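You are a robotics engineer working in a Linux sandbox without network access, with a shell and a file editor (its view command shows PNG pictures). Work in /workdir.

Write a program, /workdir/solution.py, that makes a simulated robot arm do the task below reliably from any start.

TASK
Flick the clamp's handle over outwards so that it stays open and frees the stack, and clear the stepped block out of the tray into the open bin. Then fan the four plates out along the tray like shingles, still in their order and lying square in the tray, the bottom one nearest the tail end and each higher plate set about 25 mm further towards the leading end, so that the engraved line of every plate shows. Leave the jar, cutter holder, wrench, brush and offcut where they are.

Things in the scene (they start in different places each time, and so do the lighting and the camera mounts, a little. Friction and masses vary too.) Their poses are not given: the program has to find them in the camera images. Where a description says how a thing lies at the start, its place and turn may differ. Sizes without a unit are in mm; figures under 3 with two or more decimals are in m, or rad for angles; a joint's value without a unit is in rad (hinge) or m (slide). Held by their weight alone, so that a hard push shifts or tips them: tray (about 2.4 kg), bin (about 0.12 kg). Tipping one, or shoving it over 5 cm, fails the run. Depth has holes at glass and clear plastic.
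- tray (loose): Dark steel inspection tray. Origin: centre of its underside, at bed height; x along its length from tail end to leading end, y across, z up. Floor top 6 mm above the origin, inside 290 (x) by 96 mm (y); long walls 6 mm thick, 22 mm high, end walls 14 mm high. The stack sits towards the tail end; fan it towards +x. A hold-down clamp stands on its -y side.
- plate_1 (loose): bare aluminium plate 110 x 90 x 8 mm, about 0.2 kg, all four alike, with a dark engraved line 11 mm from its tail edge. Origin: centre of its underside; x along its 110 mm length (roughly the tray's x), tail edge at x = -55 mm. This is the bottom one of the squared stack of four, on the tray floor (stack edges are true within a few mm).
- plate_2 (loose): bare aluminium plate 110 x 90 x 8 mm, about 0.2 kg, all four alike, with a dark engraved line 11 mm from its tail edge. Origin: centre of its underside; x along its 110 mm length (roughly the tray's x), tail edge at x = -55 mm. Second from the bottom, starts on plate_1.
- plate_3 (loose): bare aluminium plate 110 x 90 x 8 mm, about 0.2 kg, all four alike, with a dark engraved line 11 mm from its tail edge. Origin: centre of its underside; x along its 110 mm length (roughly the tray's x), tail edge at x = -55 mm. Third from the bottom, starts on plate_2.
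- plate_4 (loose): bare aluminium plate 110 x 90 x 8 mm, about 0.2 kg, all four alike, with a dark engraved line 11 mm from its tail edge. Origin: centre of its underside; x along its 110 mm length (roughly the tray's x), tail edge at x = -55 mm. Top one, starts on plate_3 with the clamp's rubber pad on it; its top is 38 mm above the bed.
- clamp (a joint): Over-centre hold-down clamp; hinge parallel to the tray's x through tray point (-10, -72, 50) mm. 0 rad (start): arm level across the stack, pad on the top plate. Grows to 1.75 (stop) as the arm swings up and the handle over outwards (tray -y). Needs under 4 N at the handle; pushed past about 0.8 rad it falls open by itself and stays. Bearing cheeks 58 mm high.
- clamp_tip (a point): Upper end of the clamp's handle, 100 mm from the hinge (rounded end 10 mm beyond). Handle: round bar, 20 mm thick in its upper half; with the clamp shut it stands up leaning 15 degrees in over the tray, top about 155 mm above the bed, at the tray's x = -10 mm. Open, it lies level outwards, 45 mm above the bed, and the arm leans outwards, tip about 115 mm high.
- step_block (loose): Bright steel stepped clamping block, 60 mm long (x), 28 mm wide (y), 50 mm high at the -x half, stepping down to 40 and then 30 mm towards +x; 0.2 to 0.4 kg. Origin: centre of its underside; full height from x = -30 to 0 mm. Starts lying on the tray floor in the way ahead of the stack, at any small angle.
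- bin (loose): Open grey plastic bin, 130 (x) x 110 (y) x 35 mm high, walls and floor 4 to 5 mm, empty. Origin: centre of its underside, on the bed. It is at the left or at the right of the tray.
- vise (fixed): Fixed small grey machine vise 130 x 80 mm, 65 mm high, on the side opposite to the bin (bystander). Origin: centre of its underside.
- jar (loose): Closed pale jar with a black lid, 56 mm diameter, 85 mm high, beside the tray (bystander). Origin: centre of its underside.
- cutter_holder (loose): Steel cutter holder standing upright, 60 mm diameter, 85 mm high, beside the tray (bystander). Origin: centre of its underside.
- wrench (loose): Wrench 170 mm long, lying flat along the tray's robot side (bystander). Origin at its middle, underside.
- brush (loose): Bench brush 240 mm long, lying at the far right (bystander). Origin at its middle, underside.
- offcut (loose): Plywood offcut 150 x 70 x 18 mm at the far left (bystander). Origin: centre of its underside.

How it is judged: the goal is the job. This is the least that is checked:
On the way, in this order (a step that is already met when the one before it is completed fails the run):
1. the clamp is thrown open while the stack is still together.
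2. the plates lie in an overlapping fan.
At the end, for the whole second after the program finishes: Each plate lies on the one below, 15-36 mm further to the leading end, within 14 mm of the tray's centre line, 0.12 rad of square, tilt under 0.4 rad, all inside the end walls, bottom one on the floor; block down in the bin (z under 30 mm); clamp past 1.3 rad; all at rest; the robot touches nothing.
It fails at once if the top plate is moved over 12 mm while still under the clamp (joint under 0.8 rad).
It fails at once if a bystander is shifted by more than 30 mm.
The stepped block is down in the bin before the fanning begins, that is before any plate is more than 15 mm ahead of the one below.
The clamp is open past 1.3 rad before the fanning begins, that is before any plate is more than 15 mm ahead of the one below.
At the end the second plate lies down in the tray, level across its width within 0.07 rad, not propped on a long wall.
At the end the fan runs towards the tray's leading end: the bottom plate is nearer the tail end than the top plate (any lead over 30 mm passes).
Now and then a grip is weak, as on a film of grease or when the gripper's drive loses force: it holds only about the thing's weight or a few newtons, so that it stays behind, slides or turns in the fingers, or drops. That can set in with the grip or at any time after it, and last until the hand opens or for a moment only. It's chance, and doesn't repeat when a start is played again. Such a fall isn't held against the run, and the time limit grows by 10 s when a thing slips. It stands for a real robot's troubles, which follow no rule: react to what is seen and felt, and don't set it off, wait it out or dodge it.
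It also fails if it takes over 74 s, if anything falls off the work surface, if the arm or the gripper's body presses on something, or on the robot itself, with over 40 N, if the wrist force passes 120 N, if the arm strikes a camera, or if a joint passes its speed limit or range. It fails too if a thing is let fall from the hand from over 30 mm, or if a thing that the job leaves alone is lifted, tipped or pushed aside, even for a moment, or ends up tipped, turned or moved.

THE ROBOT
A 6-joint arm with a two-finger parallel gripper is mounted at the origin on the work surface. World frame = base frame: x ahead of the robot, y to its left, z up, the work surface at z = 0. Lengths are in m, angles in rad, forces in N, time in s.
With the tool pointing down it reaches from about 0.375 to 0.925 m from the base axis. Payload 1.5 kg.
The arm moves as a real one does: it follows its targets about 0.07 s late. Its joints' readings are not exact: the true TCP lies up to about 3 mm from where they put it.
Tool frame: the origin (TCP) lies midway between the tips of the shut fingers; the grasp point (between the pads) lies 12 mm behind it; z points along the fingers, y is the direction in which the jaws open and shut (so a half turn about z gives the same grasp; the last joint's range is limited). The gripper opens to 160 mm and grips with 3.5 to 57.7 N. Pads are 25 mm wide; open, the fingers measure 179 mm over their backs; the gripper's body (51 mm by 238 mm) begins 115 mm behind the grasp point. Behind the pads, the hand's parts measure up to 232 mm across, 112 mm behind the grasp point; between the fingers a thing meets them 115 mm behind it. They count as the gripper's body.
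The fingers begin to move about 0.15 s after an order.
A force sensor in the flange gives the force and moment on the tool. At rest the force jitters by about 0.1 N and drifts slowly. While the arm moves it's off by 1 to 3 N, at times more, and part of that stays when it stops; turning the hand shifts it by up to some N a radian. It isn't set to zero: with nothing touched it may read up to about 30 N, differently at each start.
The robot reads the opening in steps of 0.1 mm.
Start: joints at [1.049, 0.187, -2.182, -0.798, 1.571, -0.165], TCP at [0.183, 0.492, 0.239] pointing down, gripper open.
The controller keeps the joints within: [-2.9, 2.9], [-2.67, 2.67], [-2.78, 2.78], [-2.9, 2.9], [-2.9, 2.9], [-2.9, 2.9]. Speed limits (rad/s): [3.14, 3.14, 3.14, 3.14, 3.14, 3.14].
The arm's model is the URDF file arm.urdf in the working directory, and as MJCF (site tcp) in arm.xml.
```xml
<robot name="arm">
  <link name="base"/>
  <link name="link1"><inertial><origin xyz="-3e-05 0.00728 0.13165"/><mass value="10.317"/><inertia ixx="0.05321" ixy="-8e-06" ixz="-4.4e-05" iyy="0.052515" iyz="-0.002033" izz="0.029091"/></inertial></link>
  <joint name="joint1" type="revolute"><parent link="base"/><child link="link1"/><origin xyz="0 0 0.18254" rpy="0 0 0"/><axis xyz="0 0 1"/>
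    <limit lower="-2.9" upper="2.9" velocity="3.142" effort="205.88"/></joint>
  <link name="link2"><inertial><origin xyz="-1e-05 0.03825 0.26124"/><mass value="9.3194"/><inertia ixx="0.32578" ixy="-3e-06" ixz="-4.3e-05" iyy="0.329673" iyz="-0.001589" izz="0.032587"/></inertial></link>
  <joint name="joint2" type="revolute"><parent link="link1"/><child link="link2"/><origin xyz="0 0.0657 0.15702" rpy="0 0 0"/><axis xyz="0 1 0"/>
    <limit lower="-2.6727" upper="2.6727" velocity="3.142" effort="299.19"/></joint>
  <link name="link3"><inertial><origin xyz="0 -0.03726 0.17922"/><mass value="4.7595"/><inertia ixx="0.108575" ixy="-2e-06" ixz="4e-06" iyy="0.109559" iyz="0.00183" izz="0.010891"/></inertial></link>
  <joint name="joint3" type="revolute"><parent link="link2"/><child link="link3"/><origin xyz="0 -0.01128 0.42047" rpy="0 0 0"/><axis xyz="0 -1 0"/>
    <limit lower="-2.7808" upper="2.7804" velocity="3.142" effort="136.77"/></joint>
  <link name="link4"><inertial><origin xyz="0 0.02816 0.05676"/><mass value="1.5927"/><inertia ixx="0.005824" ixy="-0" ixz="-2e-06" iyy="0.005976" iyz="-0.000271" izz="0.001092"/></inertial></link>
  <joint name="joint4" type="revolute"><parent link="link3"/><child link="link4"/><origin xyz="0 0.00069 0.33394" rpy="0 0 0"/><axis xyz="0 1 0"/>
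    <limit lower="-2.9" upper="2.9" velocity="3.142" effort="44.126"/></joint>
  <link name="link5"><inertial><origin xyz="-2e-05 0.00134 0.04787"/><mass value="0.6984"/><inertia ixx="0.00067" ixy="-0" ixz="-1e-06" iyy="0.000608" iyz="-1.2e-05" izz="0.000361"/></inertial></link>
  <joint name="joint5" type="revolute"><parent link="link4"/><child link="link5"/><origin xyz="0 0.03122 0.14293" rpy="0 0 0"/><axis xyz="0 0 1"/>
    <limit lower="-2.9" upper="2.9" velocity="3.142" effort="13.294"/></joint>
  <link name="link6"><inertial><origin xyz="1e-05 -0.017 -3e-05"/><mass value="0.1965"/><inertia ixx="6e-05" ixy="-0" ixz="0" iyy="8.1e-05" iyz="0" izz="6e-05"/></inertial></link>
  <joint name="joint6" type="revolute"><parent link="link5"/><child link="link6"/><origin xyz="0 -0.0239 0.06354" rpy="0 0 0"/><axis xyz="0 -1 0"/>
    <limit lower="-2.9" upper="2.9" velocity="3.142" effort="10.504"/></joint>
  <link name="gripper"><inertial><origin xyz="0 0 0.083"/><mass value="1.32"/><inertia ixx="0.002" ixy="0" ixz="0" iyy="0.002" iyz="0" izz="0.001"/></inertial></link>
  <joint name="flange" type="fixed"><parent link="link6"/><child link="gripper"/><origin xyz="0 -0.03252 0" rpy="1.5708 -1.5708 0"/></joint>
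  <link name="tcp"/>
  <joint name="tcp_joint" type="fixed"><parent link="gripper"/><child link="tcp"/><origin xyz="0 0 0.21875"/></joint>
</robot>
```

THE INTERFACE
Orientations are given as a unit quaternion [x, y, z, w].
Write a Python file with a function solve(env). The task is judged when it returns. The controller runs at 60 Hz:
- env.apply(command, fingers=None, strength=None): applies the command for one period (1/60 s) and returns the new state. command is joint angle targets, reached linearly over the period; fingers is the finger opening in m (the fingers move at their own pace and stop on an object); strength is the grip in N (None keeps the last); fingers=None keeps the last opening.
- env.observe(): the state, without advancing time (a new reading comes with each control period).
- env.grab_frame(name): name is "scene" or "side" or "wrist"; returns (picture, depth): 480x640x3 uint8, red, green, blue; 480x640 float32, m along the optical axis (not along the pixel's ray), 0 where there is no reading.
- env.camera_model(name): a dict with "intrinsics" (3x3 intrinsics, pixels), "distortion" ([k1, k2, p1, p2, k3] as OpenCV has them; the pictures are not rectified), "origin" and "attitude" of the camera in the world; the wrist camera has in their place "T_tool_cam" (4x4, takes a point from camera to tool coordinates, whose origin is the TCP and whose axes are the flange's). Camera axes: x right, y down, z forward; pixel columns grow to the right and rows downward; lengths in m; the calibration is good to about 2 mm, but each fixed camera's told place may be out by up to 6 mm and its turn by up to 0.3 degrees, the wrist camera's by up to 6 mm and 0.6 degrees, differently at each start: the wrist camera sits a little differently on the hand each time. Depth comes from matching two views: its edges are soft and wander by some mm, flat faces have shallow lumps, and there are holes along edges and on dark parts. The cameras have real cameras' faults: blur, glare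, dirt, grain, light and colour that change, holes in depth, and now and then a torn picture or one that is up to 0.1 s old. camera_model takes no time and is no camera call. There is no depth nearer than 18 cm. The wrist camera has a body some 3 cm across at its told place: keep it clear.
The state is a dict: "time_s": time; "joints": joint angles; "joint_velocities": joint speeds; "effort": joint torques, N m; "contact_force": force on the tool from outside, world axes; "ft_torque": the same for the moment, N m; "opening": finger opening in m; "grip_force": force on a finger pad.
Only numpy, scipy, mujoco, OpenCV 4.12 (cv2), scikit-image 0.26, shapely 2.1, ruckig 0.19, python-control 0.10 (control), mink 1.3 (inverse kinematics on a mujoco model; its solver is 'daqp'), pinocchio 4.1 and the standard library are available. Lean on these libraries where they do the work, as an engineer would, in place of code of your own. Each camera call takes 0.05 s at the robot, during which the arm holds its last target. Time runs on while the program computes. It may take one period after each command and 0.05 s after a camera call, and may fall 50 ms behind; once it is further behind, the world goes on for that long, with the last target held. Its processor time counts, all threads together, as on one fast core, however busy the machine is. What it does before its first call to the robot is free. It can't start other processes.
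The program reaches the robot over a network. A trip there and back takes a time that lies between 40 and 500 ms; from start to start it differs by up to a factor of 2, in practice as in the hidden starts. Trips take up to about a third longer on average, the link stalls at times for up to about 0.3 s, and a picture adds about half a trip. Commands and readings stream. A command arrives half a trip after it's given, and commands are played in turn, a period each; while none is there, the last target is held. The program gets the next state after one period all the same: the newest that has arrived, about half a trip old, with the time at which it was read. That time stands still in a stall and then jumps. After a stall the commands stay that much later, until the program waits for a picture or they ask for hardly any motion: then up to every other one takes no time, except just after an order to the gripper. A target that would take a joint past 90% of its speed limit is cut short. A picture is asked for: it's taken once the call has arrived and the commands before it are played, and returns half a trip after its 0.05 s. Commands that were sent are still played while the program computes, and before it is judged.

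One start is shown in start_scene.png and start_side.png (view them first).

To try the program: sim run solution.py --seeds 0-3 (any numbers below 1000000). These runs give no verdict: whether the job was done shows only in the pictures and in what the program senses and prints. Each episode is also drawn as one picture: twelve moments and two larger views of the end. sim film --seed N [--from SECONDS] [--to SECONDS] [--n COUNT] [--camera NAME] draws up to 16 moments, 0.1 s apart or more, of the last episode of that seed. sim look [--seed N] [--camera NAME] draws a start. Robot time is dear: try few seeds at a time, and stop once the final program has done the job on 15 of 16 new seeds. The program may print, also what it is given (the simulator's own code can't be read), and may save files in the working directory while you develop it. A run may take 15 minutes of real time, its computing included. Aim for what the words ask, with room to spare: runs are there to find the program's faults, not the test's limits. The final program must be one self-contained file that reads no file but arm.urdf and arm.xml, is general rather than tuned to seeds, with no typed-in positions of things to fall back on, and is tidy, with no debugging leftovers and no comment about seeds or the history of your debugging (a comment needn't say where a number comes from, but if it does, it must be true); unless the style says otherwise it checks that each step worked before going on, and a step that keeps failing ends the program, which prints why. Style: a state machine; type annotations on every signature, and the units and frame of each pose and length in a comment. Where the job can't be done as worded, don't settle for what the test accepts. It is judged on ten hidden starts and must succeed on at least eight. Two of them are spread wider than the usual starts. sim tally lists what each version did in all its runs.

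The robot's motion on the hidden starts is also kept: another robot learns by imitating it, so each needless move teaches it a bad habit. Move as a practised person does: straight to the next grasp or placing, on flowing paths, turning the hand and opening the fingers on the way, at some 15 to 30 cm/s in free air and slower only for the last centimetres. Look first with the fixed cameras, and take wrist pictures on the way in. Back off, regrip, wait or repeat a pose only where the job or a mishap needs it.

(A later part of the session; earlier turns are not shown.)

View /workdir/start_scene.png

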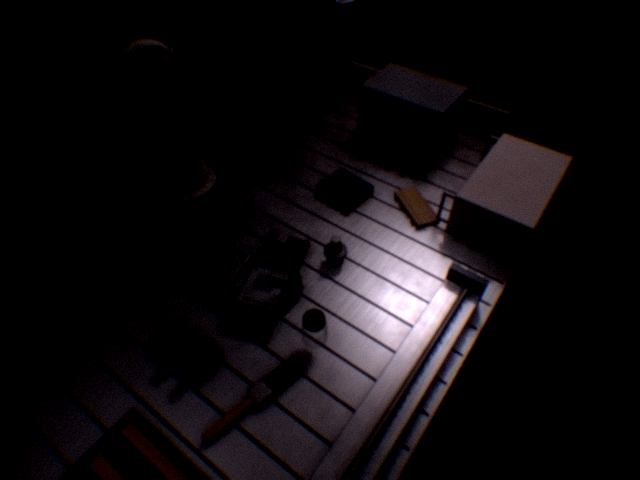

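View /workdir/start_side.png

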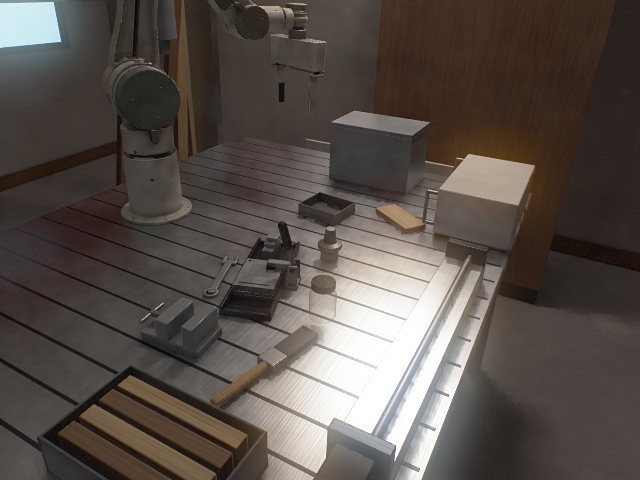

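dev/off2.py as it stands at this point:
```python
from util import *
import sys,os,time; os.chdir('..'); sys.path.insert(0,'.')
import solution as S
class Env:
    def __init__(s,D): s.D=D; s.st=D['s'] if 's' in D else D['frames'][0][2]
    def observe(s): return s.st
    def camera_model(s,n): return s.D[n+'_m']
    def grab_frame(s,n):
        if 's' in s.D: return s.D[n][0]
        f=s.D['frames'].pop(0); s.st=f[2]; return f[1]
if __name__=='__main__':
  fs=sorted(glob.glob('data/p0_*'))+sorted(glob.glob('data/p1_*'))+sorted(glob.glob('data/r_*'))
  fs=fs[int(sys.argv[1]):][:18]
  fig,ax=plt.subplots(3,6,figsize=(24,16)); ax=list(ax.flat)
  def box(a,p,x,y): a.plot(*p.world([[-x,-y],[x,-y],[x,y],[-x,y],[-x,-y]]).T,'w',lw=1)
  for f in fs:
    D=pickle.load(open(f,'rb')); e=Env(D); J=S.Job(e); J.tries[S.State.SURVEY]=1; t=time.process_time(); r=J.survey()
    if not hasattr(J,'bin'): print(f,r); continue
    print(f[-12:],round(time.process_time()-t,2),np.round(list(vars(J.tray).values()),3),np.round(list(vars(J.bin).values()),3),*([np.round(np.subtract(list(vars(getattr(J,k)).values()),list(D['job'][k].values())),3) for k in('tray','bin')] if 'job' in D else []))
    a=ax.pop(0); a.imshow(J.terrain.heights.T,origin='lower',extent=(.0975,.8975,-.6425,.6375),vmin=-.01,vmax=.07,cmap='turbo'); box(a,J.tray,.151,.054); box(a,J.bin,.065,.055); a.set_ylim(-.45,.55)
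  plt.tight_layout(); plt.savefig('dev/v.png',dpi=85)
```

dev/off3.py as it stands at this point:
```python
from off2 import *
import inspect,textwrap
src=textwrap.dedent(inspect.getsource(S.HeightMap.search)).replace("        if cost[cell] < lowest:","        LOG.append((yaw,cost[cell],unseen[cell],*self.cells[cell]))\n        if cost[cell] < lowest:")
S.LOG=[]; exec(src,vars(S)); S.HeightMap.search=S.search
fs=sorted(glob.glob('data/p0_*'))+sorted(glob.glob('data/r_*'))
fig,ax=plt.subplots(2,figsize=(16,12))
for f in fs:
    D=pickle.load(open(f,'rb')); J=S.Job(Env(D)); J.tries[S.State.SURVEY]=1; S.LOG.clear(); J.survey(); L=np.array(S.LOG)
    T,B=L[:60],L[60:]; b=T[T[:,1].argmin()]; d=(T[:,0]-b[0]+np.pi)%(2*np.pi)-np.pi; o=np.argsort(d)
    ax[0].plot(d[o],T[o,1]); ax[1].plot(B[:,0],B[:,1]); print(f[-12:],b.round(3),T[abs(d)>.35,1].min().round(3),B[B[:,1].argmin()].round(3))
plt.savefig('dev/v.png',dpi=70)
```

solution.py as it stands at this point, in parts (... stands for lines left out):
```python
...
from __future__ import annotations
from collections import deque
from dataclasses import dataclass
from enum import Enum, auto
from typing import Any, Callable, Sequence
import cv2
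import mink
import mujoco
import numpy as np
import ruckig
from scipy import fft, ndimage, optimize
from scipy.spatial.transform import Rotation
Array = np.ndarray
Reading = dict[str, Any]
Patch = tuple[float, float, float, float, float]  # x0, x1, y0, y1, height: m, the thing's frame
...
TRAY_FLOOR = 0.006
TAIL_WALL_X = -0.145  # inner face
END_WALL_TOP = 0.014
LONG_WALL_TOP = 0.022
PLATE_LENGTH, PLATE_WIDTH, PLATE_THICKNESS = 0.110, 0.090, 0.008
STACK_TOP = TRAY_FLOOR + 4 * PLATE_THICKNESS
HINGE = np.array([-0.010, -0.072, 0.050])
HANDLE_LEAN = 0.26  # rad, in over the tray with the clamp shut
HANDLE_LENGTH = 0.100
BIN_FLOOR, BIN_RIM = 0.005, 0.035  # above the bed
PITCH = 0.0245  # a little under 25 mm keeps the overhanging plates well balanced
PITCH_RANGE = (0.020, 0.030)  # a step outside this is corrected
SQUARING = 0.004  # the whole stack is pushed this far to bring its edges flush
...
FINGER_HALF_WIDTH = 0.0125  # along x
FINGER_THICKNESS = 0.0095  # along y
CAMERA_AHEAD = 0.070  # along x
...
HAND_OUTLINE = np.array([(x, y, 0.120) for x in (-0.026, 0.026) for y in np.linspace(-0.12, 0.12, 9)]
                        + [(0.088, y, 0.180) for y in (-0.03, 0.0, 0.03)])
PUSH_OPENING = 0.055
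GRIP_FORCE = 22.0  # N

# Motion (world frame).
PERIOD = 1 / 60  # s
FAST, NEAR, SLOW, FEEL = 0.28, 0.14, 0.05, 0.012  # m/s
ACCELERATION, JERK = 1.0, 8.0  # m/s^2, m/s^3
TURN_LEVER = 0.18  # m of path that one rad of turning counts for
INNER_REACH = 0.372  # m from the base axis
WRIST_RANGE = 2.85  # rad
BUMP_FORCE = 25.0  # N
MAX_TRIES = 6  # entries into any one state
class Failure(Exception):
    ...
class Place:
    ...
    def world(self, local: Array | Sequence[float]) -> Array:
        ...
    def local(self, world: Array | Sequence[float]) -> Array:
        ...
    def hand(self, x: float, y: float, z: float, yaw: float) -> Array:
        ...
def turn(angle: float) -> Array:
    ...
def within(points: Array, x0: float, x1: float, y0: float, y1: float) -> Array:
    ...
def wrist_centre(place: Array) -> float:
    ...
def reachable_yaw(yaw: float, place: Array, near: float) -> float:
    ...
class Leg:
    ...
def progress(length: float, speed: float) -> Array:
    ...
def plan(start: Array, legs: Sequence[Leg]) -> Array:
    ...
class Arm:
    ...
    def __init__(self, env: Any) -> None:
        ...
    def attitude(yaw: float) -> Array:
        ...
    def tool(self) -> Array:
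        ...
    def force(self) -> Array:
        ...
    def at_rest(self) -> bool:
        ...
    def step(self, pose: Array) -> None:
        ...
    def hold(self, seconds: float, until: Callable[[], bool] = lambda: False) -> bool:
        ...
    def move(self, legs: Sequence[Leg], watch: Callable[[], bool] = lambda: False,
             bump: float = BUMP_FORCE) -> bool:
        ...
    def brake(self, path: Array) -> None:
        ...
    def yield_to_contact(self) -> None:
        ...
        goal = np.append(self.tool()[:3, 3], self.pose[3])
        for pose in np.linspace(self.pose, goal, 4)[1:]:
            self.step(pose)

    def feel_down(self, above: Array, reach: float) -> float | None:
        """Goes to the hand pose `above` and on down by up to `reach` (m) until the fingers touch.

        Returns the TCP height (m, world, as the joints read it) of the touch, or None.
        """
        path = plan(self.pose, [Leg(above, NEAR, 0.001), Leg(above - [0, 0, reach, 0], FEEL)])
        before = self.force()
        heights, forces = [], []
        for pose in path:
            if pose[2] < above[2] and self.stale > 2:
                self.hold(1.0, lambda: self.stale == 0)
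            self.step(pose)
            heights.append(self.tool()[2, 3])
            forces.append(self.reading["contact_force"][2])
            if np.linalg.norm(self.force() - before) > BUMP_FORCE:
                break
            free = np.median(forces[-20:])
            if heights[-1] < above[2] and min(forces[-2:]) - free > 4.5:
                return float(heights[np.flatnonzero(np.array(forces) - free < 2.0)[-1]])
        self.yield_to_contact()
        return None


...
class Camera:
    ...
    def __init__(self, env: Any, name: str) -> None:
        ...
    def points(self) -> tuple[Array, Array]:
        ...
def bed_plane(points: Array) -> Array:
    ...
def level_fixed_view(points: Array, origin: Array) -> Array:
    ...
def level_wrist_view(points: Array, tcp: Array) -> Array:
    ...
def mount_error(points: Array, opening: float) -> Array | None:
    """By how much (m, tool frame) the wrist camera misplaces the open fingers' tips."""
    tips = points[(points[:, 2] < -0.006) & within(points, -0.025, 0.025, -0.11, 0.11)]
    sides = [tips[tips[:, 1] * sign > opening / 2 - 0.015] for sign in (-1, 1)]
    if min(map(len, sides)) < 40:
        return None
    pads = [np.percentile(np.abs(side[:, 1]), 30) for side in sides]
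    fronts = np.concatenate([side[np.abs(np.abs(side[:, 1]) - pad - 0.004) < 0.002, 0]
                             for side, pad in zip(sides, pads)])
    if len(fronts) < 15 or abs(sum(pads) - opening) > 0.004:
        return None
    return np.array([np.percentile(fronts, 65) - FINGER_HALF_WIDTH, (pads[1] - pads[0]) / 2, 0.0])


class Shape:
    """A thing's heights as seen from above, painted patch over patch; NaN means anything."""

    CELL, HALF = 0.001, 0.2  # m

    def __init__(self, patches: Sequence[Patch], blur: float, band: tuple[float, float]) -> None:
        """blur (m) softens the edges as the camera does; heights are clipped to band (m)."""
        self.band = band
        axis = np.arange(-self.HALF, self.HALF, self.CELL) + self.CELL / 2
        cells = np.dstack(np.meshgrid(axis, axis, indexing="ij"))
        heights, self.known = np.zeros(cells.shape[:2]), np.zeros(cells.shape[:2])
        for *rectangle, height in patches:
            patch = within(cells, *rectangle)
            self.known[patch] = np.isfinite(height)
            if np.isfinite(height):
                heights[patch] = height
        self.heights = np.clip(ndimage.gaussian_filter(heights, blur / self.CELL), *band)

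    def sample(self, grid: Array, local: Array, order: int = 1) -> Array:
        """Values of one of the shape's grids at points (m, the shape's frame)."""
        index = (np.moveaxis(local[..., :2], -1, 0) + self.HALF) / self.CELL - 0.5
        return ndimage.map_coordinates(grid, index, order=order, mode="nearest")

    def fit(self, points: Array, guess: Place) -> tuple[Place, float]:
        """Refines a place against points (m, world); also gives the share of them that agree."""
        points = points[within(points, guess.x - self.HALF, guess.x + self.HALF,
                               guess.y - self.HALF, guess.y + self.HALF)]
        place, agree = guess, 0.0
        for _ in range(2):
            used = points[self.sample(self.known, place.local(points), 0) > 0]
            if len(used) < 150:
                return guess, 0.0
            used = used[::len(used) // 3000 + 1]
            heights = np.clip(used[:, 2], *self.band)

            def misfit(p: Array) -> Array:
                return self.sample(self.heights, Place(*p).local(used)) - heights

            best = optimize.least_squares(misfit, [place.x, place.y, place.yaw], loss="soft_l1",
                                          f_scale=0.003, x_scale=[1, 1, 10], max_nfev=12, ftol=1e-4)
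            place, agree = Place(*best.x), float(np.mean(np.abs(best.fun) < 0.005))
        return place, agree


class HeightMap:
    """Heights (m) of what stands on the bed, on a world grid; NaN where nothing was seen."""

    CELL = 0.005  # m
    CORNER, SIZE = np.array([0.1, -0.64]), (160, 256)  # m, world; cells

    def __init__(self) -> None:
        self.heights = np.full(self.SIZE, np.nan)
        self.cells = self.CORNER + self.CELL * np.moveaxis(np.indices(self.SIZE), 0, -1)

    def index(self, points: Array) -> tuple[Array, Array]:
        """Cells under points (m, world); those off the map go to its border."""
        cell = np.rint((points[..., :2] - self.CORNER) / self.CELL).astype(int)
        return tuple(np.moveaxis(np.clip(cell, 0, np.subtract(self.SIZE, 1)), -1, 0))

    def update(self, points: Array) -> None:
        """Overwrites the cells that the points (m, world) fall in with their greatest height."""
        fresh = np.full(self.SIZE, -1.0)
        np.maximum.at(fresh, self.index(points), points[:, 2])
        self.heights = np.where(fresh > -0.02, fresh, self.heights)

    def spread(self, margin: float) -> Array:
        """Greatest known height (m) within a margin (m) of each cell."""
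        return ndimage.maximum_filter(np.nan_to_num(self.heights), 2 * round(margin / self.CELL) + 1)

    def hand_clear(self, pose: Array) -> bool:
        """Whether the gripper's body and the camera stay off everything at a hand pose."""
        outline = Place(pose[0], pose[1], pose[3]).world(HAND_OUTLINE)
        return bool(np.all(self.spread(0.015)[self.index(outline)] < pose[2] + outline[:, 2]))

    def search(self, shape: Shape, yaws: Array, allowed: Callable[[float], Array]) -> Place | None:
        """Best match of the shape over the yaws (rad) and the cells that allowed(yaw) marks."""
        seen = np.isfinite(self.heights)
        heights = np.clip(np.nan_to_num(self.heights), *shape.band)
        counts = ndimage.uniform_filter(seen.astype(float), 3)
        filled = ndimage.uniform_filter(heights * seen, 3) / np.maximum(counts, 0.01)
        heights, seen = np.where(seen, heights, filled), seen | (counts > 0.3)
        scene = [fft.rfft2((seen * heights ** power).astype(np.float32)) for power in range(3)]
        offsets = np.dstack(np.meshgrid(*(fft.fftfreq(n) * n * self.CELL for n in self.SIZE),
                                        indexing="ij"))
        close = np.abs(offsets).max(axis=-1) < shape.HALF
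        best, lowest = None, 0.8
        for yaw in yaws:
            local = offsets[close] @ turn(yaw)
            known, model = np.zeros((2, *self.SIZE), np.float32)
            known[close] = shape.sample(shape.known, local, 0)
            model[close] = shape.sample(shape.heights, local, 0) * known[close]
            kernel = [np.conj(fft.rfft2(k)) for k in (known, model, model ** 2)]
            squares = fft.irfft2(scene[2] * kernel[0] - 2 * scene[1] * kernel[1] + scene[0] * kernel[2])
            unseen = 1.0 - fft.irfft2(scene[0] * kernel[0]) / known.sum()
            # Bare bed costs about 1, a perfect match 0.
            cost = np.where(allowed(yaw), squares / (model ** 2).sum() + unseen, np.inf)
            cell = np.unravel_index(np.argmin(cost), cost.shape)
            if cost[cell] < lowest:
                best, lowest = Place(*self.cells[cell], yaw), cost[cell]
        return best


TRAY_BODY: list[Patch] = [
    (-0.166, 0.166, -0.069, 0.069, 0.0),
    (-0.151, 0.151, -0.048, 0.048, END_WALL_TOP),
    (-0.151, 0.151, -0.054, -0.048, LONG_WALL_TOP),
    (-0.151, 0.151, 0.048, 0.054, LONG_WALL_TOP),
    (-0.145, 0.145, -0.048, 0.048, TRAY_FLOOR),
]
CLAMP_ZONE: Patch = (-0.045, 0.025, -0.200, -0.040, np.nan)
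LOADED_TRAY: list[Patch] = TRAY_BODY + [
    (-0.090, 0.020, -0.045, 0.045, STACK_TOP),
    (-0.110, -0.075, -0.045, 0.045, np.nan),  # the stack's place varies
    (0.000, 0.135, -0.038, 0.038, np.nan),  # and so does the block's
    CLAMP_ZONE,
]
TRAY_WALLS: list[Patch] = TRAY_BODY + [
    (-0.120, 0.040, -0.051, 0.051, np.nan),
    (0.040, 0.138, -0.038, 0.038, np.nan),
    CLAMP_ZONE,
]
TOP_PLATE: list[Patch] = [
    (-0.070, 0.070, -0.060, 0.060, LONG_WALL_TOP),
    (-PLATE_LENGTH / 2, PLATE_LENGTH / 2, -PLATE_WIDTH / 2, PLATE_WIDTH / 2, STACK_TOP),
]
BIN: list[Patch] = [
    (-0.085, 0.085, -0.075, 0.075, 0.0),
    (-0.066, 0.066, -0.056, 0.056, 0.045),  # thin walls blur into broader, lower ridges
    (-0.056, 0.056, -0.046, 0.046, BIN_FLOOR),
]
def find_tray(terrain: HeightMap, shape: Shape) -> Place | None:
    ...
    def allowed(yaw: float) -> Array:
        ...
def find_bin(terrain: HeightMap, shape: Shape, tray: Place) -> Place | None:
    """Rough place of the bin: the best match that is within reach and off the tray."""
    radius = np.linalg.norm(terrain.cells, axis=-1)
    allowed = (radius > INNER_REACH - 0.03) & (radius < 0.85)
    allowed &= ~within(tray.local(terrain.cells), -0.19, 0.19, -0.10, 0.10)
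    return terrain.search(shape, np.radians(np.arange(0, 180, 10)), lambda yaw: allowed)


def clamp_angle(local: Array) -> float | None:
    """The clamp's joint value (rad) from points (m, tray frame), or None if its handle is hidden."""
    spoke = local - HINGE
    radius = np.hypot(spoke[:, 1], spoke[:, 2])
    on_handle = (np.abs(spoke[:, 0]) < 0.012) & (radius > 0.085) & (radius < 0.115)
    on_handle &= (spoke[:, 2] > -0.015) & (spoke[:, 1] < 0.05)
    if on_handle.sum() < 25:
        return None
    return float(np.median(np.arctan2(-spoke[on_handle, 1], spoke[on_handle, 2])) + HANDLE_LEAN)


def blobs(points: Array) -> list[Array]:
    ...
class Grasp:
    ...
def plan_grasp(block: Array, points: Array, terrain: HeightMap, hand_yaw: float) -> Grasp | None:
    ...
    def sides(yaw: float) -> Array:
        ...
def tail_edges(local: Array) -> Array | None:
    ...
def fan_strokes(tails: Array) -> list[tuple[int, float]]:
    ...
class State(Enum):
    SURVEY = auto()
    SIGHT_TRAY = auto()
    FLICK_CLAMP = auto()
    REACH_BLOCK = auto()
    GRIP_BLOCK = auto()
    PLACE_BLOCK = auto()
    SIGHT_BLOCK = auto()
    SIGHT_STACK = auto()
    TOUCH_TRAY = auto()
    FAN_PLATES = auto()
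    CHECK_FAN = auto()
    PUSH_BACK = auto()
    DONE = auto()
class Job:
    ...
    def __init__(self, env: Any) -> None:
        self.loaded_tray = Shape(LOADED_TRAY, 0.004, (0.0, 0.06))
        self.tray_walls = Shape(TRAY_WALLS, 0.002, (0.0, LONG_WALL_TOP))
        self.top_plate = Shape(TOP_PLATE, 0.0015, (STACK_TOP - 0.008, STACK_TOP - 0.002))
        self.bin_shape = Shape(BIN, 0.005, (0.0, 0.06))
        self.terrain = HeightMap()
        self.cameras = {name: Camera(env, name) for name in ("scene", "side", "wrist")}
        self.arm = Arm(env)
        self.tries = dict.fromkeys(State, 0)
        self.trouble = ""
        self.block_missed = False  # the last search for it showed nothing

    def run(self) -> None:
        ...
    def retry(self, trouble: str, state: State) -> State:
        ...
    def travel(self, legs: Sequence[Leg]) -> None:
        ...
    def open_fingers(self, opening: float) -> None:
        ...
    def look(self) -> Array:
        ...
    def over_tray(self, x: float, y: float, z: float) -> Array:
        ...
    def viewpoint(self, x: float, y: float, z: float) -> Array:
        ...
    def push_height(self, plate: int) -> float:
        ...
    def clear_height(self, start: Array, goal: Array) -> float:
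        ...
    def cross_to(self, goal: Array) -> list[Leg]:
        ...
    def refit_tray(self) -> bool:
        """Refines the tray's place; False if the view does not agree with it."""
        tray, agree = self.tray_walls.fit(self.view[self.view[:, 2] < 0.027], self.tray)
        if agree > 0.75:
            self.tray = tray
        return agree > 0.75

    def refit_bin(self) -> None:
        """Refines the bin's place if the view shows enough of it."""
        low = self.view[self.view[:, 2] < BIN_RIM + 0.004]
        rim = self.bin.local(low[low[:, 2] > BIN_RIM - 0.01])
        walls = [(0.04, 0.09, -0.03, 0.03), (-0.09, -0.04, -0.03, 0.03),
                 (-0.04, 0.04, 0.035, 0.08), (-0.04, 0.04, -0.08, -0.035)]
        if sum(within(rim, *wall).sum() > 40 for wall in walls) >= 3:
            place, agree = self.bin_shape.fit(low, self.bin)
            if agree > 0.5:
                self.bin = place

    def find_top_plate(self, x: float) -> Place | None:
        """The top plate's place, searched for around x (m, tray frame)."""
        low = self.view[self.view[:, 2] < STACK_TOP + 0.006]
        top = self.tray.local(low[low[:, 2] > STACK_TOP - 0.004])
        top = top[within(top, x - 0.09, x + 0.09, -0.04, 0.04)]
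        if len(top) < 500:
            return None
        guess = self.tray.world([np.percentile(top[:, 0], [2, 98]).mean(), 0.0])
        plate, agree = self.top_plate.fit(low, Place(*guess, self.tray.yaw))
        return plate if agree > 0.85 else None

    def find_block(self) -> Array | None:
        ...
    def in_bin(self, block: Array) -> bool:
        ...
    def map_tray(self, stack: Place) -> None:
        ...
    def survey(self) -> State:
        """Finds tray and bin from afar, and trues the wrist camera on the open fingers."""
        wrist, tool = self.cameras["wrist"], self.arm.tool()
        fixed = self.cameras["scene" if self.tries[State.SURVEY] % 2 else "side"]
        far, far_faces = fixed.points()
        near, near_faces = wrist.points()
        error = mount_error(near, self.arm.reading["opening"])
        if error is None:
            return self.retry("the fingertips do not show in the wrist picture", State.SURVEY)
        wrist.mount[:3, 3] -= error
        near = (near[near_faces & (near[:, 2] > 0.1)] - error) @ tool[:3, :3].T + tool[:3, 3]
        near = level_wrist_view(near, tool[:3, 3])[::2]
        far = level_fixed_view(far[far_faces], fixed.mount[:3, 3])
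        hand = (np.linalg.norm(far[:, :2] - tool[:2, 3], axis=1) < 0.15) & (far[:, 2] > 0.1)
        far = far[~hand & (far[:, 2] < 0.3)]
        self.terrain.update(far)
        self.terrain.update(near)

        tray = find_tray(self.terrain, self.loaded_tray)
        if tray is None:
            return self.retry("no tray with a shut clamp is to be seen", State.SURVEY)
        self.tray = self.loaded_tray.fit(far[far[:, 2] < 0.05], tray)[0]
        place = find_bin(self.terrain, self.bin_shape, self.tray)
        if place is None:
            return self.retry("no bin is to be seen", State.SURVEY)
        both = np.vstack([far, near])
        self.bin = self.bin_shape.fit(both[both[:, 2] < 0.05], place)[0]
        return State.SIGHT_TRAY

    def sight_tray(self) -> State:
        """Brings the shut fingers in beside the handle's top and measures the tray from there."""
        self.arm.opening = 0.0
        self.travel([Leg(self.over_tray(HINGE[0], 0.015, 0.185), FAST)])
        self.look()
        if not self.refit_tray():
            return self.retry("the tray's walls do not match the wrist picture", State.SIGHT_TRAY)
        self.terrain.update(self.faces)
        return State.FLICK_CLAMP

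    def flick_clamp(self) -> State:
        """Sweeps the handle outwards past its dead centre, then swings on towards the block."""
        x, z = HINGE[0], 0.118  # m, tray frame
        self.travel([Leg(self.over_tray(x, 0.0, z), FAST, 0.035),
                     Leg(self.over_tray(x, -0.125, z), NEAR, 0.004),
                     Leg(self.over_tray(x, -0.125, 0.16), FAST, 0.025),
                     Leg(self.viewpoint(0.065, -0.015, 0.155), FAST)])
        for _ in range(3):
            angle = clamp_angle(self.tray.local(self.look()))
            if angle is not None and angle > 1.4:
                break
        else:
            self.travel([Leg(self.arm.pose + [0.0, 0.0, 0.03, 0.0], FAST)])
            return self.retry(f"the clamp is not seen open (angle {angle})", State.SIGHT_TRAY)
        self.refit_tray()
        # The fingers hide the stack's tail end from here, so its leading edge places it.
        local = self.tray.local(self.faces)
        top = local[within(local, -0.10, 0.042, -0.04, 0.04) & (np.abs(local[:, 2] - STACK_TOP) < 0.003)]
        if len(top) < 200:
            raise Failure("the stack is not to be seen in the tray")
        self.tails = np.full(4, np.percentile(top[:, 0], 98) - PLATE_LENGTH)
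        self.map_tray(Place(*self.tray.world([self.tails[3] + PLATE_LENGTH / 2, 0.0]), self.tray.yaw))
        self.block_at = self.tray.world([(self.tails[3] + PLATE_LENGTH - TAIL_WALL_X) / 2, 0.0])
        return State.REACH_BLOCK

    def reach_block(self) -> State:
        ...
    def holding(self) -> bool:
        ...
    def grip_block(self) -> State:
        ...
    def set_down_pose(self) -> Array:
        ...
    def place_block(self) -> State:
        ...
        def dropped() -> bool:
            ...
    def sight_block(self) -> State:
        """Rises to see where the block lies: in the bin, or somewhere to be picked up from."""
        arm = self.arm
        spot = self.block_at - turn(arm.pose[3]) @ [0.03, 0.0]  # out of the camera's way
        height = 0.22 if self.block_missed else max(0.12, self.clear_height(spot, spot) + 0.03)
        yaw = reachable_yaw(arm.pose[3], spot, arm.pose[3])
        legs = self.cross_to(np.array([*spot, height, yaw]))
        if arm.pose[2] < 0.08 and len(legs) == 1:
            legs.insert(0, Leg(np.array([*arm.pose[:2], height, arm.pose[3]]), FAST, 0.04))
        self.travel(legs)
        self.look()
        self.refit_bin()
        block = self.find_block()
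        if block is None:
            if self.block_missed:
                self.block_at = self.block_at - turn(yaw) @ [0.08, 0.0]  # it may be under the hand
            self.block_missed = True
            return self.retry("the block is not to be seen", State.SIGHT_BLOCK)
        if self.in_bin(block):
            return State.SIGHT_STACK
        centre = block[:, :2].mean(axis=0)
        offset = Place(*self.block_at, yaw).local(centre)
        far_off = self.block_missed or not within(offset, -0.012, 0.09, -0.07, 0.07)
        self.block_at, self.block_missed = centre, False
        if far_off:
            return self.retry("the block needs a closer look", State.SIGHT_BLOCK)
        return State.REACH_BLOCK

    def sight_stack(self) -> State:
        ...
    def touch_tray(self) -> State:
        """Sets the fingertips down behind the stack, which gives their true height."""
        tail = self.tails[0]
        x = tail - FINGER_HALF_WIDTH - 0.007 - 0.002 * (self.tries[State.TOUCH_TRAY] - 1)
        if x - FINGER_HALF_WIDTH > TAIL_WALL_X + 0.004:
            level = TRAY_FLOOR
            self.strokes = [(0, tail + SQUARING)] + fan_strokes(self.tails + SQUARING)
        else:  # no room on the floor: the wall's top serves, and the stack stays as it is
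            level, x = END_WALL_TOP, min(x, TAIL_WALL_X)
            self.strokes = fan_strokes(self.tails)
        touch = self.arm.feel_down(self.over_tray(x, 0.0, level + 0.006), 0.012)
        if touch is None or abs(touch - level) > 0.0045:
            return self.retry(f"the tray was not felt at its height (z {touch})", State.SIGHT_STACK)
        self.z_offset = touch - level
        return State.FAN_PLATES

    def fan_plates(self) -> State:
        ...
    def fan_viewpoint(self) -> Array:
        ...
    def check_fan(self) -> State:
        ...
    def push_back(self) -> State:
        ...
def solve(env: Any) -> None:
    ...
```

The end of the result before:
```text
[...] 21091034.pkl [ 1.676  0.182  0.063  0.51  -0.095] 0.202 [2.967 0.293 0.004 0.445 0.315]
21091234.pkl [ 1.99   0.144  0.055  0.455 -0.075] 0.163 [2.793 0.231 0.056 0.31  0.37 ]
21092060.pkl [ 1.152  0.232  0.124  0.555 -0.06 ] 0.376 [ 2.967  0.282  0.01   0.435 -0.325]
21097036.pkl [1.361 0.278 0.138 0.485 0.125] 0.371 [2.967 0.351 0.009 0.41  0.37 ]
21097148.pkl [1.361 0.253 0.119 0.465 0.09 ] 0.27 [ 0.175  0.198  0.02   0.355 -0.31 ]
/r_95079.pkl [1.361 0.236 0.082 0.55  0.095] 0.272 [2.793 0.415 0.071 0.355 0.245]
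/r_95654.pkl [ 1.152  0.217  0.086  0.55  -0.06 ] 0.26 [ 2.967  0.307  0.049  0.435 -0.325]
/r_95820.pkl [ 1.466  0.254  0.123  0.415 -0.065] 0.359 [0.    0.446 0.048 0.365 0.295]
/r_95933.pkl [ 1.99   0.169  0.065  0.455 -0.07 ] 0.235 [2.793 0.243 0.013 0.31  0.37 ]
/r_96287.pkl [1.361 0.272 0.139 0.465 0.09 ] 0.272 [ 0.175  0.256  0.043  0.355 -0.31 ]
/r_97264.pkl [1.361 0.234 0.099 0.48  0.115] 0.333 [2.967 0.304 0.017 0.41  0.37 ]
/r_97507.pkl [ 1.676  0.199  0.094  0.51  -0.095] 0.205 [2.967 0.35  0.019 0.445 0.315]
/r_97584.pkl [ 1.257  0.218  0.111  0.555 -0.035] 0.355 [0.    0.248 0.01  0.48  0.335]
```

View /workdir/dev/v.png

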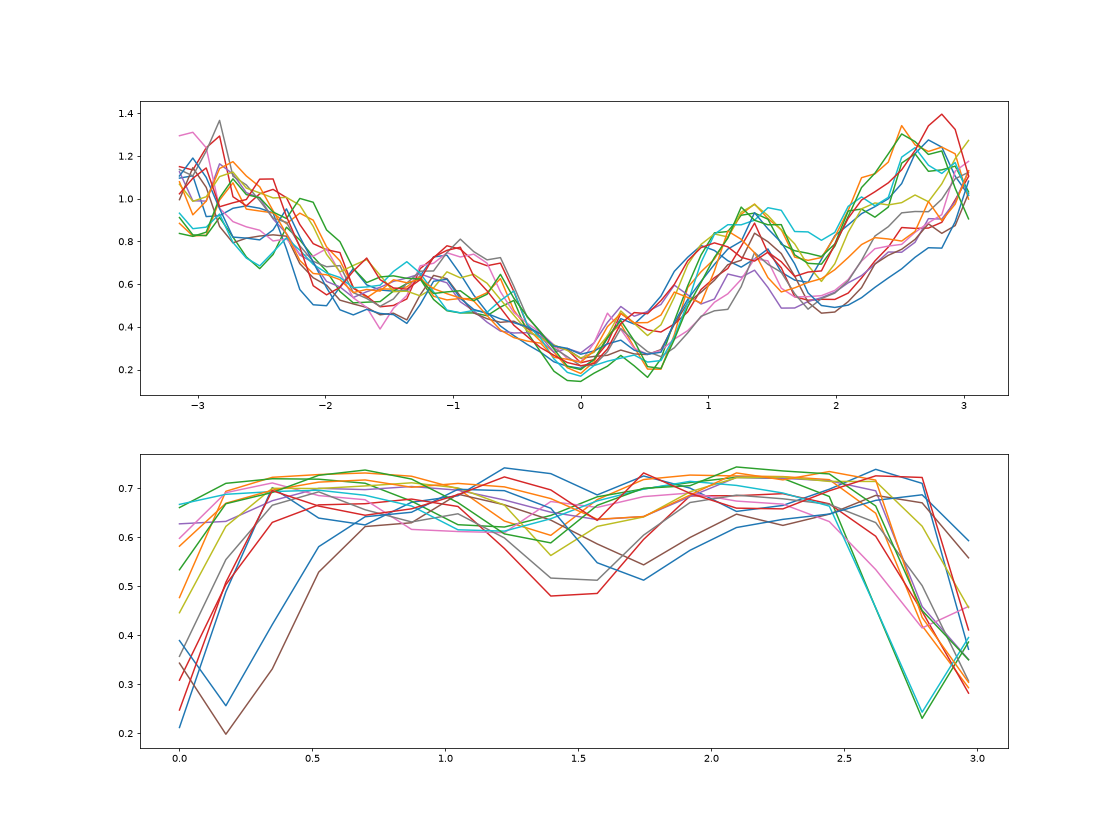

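```bash
cd /workdir/dev; cat > off4.py <<'E'
from off2 import *
import inspect,textwrap
src0=textwrap.dedent(inspect.getsource(S.HeightMap.search)).replace("        if cost[cell] < lowest:","        LOG.append((yaw,cost[cell],unseen[cell],*self.cells[cell]))\n        if cost[cell] < lowest:")
fs=sorted(glob.glob('data/p0_*'))+sorted(glob.glob('data/r_*'))
Js=[]
for f in fs:
    D=pickle.load(open(f,'rb')); J=S.Job(Env(D)); J.tries[S.State.SURVEY]=1; J.survey(); Js.append(J)
S.LOG=[]
wide=[(-0.18,0.18,-0.085,0.085,0.0)]+S.LOADED_TRAY[1:]
for w in (.15,.4):
  exec(src0.replace("squares / (model ** 2).sum() + unseen",f"squares / (model ** 2).sum() / np.maximum(1-unseen,.05) + {w}*unseen"),vars(S)); S.HeightMap.search=S.search
  for nm,pat in (('std',S.LOADED_TRAY),('wide',wide)):
    for top in (.012,.02,.03,.06):
      sh=S.Shape(pat,.004,(0,top)); R=[]
      for J in Js:
        S.LOG.clear(); S.find_tray(J.terrain,sh); T=np.array(S.LOG); d=abs((T[:,0]-J.tray.yaw+np.pi)%(2*np.pi)-np.pi)
        R.append((T[d<.12,1].min(),T[d>.3,1].min()))
      R=np.array(R); print('tray',w,nm,top,'right max',R[:,0].max().round(3),'wrong min',R[:,1].min().round(3),'ratio',np.sort(R[:,1]/R[:,0])[[0,1,7]].round(2))
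  for top in (.015,.022,.03,.06):
      sh=S.Shape(S.BIN,.005,(0,top)); R=[]
      for J in Js:
        S.LOG.clear(); S.find_bin(J.terrain,sh,J.tray); a=np.array(S.LOG)[:,1].min()
        h=J.terrain.heights.copy(); J.terrain.heights[np.linalg.norm(J.terrain.cells-[J.bin.x,J.bin.y],axis=-1)<.1]=0
        S.LOG.clear(); S.find_bin(J.terrain,sh,J.tray); R.append((a,np.array(S.LOG)[:,1].min())); J.terrain.heights=h
      R=np.array(R); print('bin',w,top,R[:,0].max().round(3),R[:,1].min().round(3),np.sort(R[:,1]/R[:,0])[[0,1,7]].round(2))
E
export OMP_NUM_THREADS=1 OPENBLAS_NUM_THREADS=1; python off4.py
```

```text
tray 0.15 std 0.012 right max 0.278 wrong min 0.316 ratio [1.15 1.16 1.47]
tray 0.15 std 0.02 right max 0.293 wrong min 0.248 ratio [1.   1.01 1.24]
tray 0.15 std 0.03 right max 0.208 wrong min 0.18 ratio [1.04 1.11 1.44]
tray 0.15 std 0.06 right max 0.198 wrong min 0.145 ratio [0.93 1.   1.42]
tray 0.15 wide 0.012 right max 0.381 wrong min 0.456 ratio [1.27 1.41 1.61]
tray 0.15 wide 0.02 right max 0.348 wrong min 0.421 ratio [1.32 1.37 1.71]
tray 0.15 wide 0.03 right max 0.243 wrong min 0.292 ratio [1.36 1.46 2.17]
tray 0.15 wide 0.06 right max 0.22 wrong min 0.263 ratio [1.36 1.65 2.65]
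bin 0.15 0.015 0.328 0.534 [1.67 1.92 2.65]
bin 0.15 0.022 0.372 0.574 [1.65 1.81 2.66]
bin 0.15 0.03 0.412 0.571 [1.54 1.67 2.4 ]
bin 0.15 0.06 0.425 0.57 [1.5  1.61 2.23]
tray 0.4 std 0.012 right max 0.309 wrong min 0.337 ratio [1.11 1.18 1.41]
tray 0.4 std 0.02 right max 0.319 wrong min 0.279 ratio [0.94 1.08 1.17]
tray 0.4 std 0.03 right max 0.237 wrong min 0.191 ratio [1.09 1.12 1.35]
tray 0.4 std 0.06 right max 0.229 wrong min 0.152 ratio [0.99 1.   1.4 ]
tray 0.4 wide 0.012 right max 0.409 wrong min 0.468 ratio [1.21 1.36 1.58]
tray 0.4 wide 0.02 right max 0.375 wrong min 0.444 ratio [1.31 1.32 1.62]
tray 0.4 wide 0.03 right max 0.269 wrong min 0.323 ratio [1.35 1.41 2.04]
tray 0.4 wide 0.06 right max 0.252 wrong min 0.294 ratio [1.34 1.57 2.51]
bin 0.4 0.015 0.341 0.535 [1.65 1.85 2.61]
bin 0.4 0.022 0.386 0.574 [1.64 1.7  2.54]
bin 0.4 0.03 0.426 0.598 [1.49 1.6  2.39]
bin 0.4 0.06 0.437 0.601 [1.46 1.55 2.26]
```

```bash
cd /workdir/dev; python - <<'E'
s=open('off4.py').read()
s=s[:s.index('wide=')]+'''
exec(src0.replace("squares / (model ** 2).sum() + unseen",f"squares / (model ** 2).sum() / np.maximum(1-unseen,.05) + 0.15*unseen"),vars(S)); S.HeightMap.search=S.search
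nan=np.nan
body=S.TRAY_BODY[1:]
stack=[(-0.090, 0.020, -0.045, 0.045, .038)]
V={'a':S.LOADED_TRAY[1:],
 'b':body+stack+[(-.1,-.08,-.045,.045,nan),(.01,.03,-.045,.045,nan),(.04,.13,-.028,.028,nan),(-.035,.015,-.095,-.005,nan)],
 'c':body+stack+[(.045,.125,-.025,.025,nan),(-.035,.015,-.085,-.055,.05),(-.025,.005,-.06,-.01,.058)],
 'd':body+stack+[(.055,.115,-.015,.015,.04),(-.035,.015,-.085,-.055,.05),(-.025,.005,-.06,-.01,.058)]}
for m in ((-.18,.18,-.085,.085),(-.18,.18,-.085,.11),(-.195,.195,-.09,.12)):
  for nm,pat in V.items():
    for top in (.04,.06):
      sh=S.Shape([(*m,0.)]+pat,.004,(0,top)); R=[]
      for J in Js:
        S.LOG.clear(); S.find_tray(J.terrain,sh); T=np.array(S.LOG); d=abs((T[:,0]-J.tray.yaw+np.pi)%(2*np.pi)-np.pi)
        R.append((T[d<.12,1].min(),T[d>.3,1].min()))
      R=np.array(R); print(m,nm,top,'right max',R[:,0].max().round(3),'wrong min',R[:,1].min().round(3),'ratio',np.sort(R[:,1]/R[:,0])[[0,1,7]].round(2))
'''
open('off5.py','w').write(s)
E
export OMP_NUM_THREADS=1 OPENBLAS_NUM_THREADS=1; python off5.py
```

```text
(-0.18, 0.18, -0.085, 0.085) a 0.04 right max 0.187 wrong min 0.229 ratio [1.48 1.58 2.6 ]
(-0.18, 0.18, -0.085, 0.085) a 0.06 right max 0.22 wrong min 0.263 ratio [1.36 1.65 2.65]
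(-0.18, 0.18, -0.085, 0.085) b 0.04 right max 0.277 wrong min 0.314 ratio [1.54 1.55 2.6 ]
(-0.18, 0.18, -0.085, 0.085) b 0.06 right max 0.311 wrong min 0.359 ratio [1.39 1.52 2.95]
(-0.18, 0.18, -0.085, 0.085) c 0.04 right max 0.226 wrong min 0.226 ratio [1.28 1.3  1.99]
(-0.18, 0.18, -0.085, 0.085) c 0.06 right max 0.252 wrong min 0.239 ratio [1.17 1.28 2.08]
(-0.18, 0.18, -0.085, 0.085) d 0.04 right max 0.255 wrong min 0.258 ratio [1.45 1.49 1.85]
(-0.18, 0.18, -0.085, 0.085) d 0.06 right max 0.278 wrong min 0.267 ratio [1.27 1.32 1.93]
(-0.18, 0.18, -0.085, 0.11) a 0.04 right max 0.22 wrong min 0.245 ratio [1.28 1.4  2.38]
(-0.18, 0.18, -0.085, 0.11) a 0.06 right max 0.25 wrong min 0.279 ratio [1.23 1.52 2.37]
(-0.18, 0.18, -0.085, 0.11) b 0.04 right max 0.307 wrong min 0.328 ratio [1.39 1.43 2.32]
(-0.18, 0.18, -0.085, 0.11) b 0.06 right max 0.341 wrong min 0.373 ratio [1.25 1.43 2.47]
(-0.18, 0.18, -0.085, 0.11) c 0.04 right max 0.234 wrong min 0.225 ratio [1.22 1.24 1.88]
(-0.18, 0.18, -0.085, 0.11) c 0.06 right max 0.261 wrong min 0.239 ratio [1.11 1.2  2.02]
(-0.18, 0.18, -0.085, 0.11) d 0.04 right max 0.261 wrong min 0.257 ratio [1.4  1.43 1.74]
(-0.18, 0.18, -0.085, 0.11) d 0.06 right max 0.292 wrong min 0.266 ratio [1.23 1.29 1.85]
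(-0.195, 0.195, -0.09, 0.12) a 0.04 right max 0.249 wrong min 0.261 ratio [1.3  1.45 2.51]
(-0.195, 0.195, -0.09, 0.12) a 0.06 right max 0.274 wrong min 0.294 ratio [1.2  1.52 2.48]
(-0.195, 0.195, -0.09, 0.12) b 0.04 right max 0.331 wrong min 0.35 ratio [1.47 1.6  2.75]
(-0.195, 0.195, -0.09, 0.12) b 0.06 right max 0.364 wrong min 0.396 ratio [1.48 1.56 2.91]
(-0.195, 0.195, -0.09, 0.12) c 0.04 right max 0.245 wrong min 0.245 ratio [1.38 1.41 2.26]
(-0.195, 0.195, -0.09, 0.12) c 0.06 right max 0.279 wrong min 0.27 ratio [1.36 1.42 2.23]
(-0.195, 0.195, -0.09, 0.12) d 0.04 right max 0.271 wrong min 0.274 ratio [1.46 1.48 1.85]
(-0.195, 0.195, -0.09, 0.12) d 0.06 right max 0.299 wrong min 0.292 ratio [1.38 1.46 1.8 ]
```

```bash
cd /workdir; python - <<'E'
s=open('solution.py').read()
def rep(a,b):
    global s
    assert s.count(a)==1,(s.count(a),a)
    s=s.replace(a,b)
rep('''        best, lowest = None, 0.8
''','''        best, lowest = None, 0.55
''')
rep('''            unseen = 1.0 - fft.irfft2(scene[0] * kernel[0]) / known.sum()
            # Bare bed costs about 1, a perfect match 0.
            cost = np.where(allowed(yaw), squares / (model ** 2).sum() + unseen, np.inf)
''','''            covered = fft.irfft2(scene[0] * kernel[0]) / known.sum()
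            # Bare bed costs about 1, a perfect match 0.
            cost = squares / (model ** 2).sum() / np.maximum(covered, 0.05) + 0.15 * (1 - covered)
            cost[(covered < 0.55) | ~allowed(yaw)] = np.inf
''')
rep('''    (-0.166, 0.166, -0.069, 0.069, 0.0),
''','')
rep('LOADED_TRAY: list[Patch] = TRAY_BODY + [\n','LOADED_TRAY: list[Patch] = [\n    (-0.180, 0.180, -0.085, 0.085, 0.0),\n    *TRAY_BODY,\n')
rep('TRAY_WALLS: list[Patch] = TRAY_BODY + [\n','TRAY_WALLS: list[Patch] = [\n    (-0.166, 0.166, -0.069, 0.069, 0.0),\n    *TRAY_BODY,\n')
rep('Shape(LOADED_TRAY, 0.004, (0.0, 0.06))','Shape(LOADED_TRAY, 0.004, (0.0, 0.04))')
rep('Shape(BIN, 0.005, (0.0, 0.06))','Shape(BIN, 0.005, (0.0, 0.02))')
rep('''def clamp_angle(''','''def fit_bin(points: Array, guess: Place) -> Place | None:
    """Refines the bin's place against points (m, world); None unless three walls show."""
    half = np.array([0.0628, 0.0528])  # m, bin frame: the middle of its walls

    def off_wall(p: Array, used: Array) -> Array:
        return (np.abs(Place(*p).local(used)[:, :2]) - half).max(axis=1)

    place = np.array([guess.x, guess.y, guess.yaw])
    walls = points[(points[:, 2] > 0.014) & (points[:, 2] < BIN_RIM + 0.005)]
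    for margin in (0.025, 0.012):
        used = walls[np.abs(off_wall(place, walls)) < margin]
        if len(used) < 60:
            return None
        place = optimize.least_squares(off_wall, place, args=(used,), loss="cauchy", f_scale=0.003,
                                       x_scale=[1, 1, 15], max_nfev=15).x
    share = Place(*place).local(used[np.abs(off_wall(place, used)) < 0.005])[:, :2] / half
    counts = [np.sum((sign * share[:, axis] > 0.85) & (np.abs(share[:, 1 - axis]) < 0.7))
              for axis in (0, 1) for sign in (-1, 1)]
    return Place(*place) if sorted(counts)[1] >= 10 else None


def clamp_angle(''')
a=s.index('    def refit_bin'); b=s.index('    def find_top_plate'); s=s[:a]+s[b:]
rep('        self.refit_bin()\n','        self.bin = fit_bin(self.faces, self.bin) or self.bin\n')
rep('''        both = np.vstack([far, near])
        self.bin = self.bin_shape.fit(both[both[:, 2] < 0.05], place)[0]
''','''        self.bin = fit_bin(np.vstack([far, near]), place) or place
''')
rep('''        self.look()
        if not self.refit_tray():
            return self.retry("the tray's walls do not match the wrist picture", State.SIGHT_TRAY)
        self.terrain.update(self.faces)
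''','''        self.look()
        self.terrain.update(self.faces)
        if not self.refit_tray():
            self.tray = find_tray(self.terrain, self.loaded_tray) or self.tray
            return self.retry("the tray's walls do not match the wrist picture", State.SIGHT_TRAY)
''')
rep('0.28, 0.14, 0.05, 0.012','0.28, 0.14, 0.05, 0.009')
rep('''        Returns the TCP height (m, world, as the joints read it) of the touch, or None.
''','''        Then lifts just clear. Returns the TCP height (m, world, as the joints read it) of the
        touch, or None if there was none.
''')
rep('''                return float(heights[np.flatnonzero(np.array(forces) - free < 2.0)[-1]])
''','''                touch = float(heights[np.flatnonzero(np.array(forces) - free < 2.0)[-1]])
                for z in np.linspace(pose[2], touch + 0.002, 6)[1:]:
                    self.step(np.array([*pose[:2], z, pose[3]]))
                self.hold(0.6, lambda: self.reading["contact_force"][2] - free < 8.0)
                return touch
''')
rep('level + 0.006), 0.012)','level + 0.005), 0.011)')
open('solution.py','w').write(s)
E
cd dev; cat > off6.py <<'E'
from off2 import *
for f in sorted(glob.glob('data/r_*')):
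    D=pickle.load(open(f,'rb')); F=list(D['frames'])
    if 'grasp' not in D['job']: continue
    J=S.Job(Env(D)); J.tries[S.State.SURVEY]=1
    calls=[]; fb=S.fit_bin; lv=S.level_fixed_view; lw=S.level_wrist_view; G={}
    S.level_fixed_view=lambda *a:G.setdefault('far',lv(*a)); S.level_wrist_view=lambda *a:G.setdefault('near',lw(*a))
    J.survey(); S.level_fixed_view=lv; S.level_wrist_view=lw
    J.arm.hold=lambda *a:0; R={'survey':J.bin,'far':fb(G['far'],J.bin),'near':fb(G['near'][::2],J.bin)}
    for k in range(3): J.look(); R[k]=fb(J.faces,J.bin)
    t=R.pop(2); print(f[-9:],np.round([t.x,t.y],3),{k:None if v is None else (round((v.x-t.x)*1e3),round((v.y-t.y)*1e3)) for k,v in R.items()})
E
export OMP_NUM_THREADS=1 OPENBLAS_NUM_THREADS=1; python off6.py; python off2.py 0 | cut -c1-120
```

```text
95079.pkl [0.356 0.238] {'survey': (1, 6), 'far': (-3, 3), 'near': None, 0: (-2, -7), 1: (-2, -8)}
95654.pkl [ 0.445 -0.325] {'survey': (-6, -1), 'far': (-6, -1), 'near': None, 0: None, 1: None}
95820.pkl [0.36  0.292] {'survey': (3, 3), 'far': (1, -2), 'near': None, 0: None, 1: None}
95933.pkl [0.306 0.368] {'survey': (3, 2), 'far': (4, -3), 'near': None, 0: None, 1: None}
97264.pkl [0.409 0.364] {'survey': (1, 6), 'far': (-8, 5), 'near': (1, 7), 0: (-5, -5), 1: (-5, -6)}
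97507.pkl [0.439 0.311] {'survey': (2, 6), 'far': (3, -6), 'near': (2, 7), 0: None, 1: None}
97584.pkl [0.479 0.331] {'survey': (1, 5), 'far': (-1, 3), 'near': (1, 5), 0: None, 1: None}
21090604.pkl 0.29 [ 0.557 -0.036  1.23 ] [ 0.479  0.335 -0.04 ]
21091034.pkl 0.3 [ 0.511 -0.097  1.637] [0.442 0.317 2.945]
21091234.pkl 0.42 [ 0.456 -0.073  1.936] [0.309 0.37  2.81 ]
21092060.pkl 0.32 [ 0.553 -0.063  1.162] [ 0.439 -0.326  3.02 ]
21097036.pkl 0.3 [0.493 0.119 1.223] [0.41  0.37  2.939]
21097148.pkl 0.33 [0.465 0.087 1.391] [ 0.359 -0.313  0.162]
p1_95654.pkl 0.28 [ 0.553 -0.063  1.162] [ 0.439 -0.326  3.02 ]
p1_95933.pkl 0.3 [ 0.456 -0.073  1.936] [0.309 0.369 2.812]
p1_97584.pkl 0.37 [ 0.557 -0.036  1.23 ] [ 0.479  0.336 -0.04 ]
/r_95079.pkl 0.52 [0.547 0.088 1.338] [0.357 0.244 2.88 ] [ 0.     0.005 -0.031] [ 0.004  0.009 -0.044]
/r_95654.pkl 0.41 [ 0.554 -0.061  1.158] [ 0.439 -0.326  3.016] [-0.002  0.004 -0.03 ] [ 0.004 -0.003 -0.022]
/r_95820.pkl 0.41 [ 0.415 -0.069  1.478] [0.363 0.295 3.067] [ 0.003  0.001 -0.012] [0.004 0.006 3.164]
/r_95933.pkl 0.4 [ 0.457 -0.074  1.946] [0.309 0.37  2.811] [ 0.004  0.    -0.023] [-0.003  0.001  0.01 ]
/r_96287.pkl 0.41 [0.464 0.087 1.397] [ 0.359 -0.313  0.16 ] [ 0.03  -0.001 -0.498] [ 0.008 -0.005 -0.   ]
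/r_97264.pkl 0.4 [0.492 0.118 1.216] [0.41  0.37  2.941] [-0.004  0.002 -0.028] [ 0.003  0.009 -0.009]
/r_97507.pkl 0.43 [ 0.512 -0.098  1.643] [0.442 0.317 2.939] [ 0.002  0.001 -0.015] [ 0.007  0.008 -0.014]
/r_97584.pkl 0.41 [ 0.558 -0.036  1.229] [ 0.48   0.336 -0.039] [-0.     0.005 -0.018] [ 0.002  0.008 -0.007]
```

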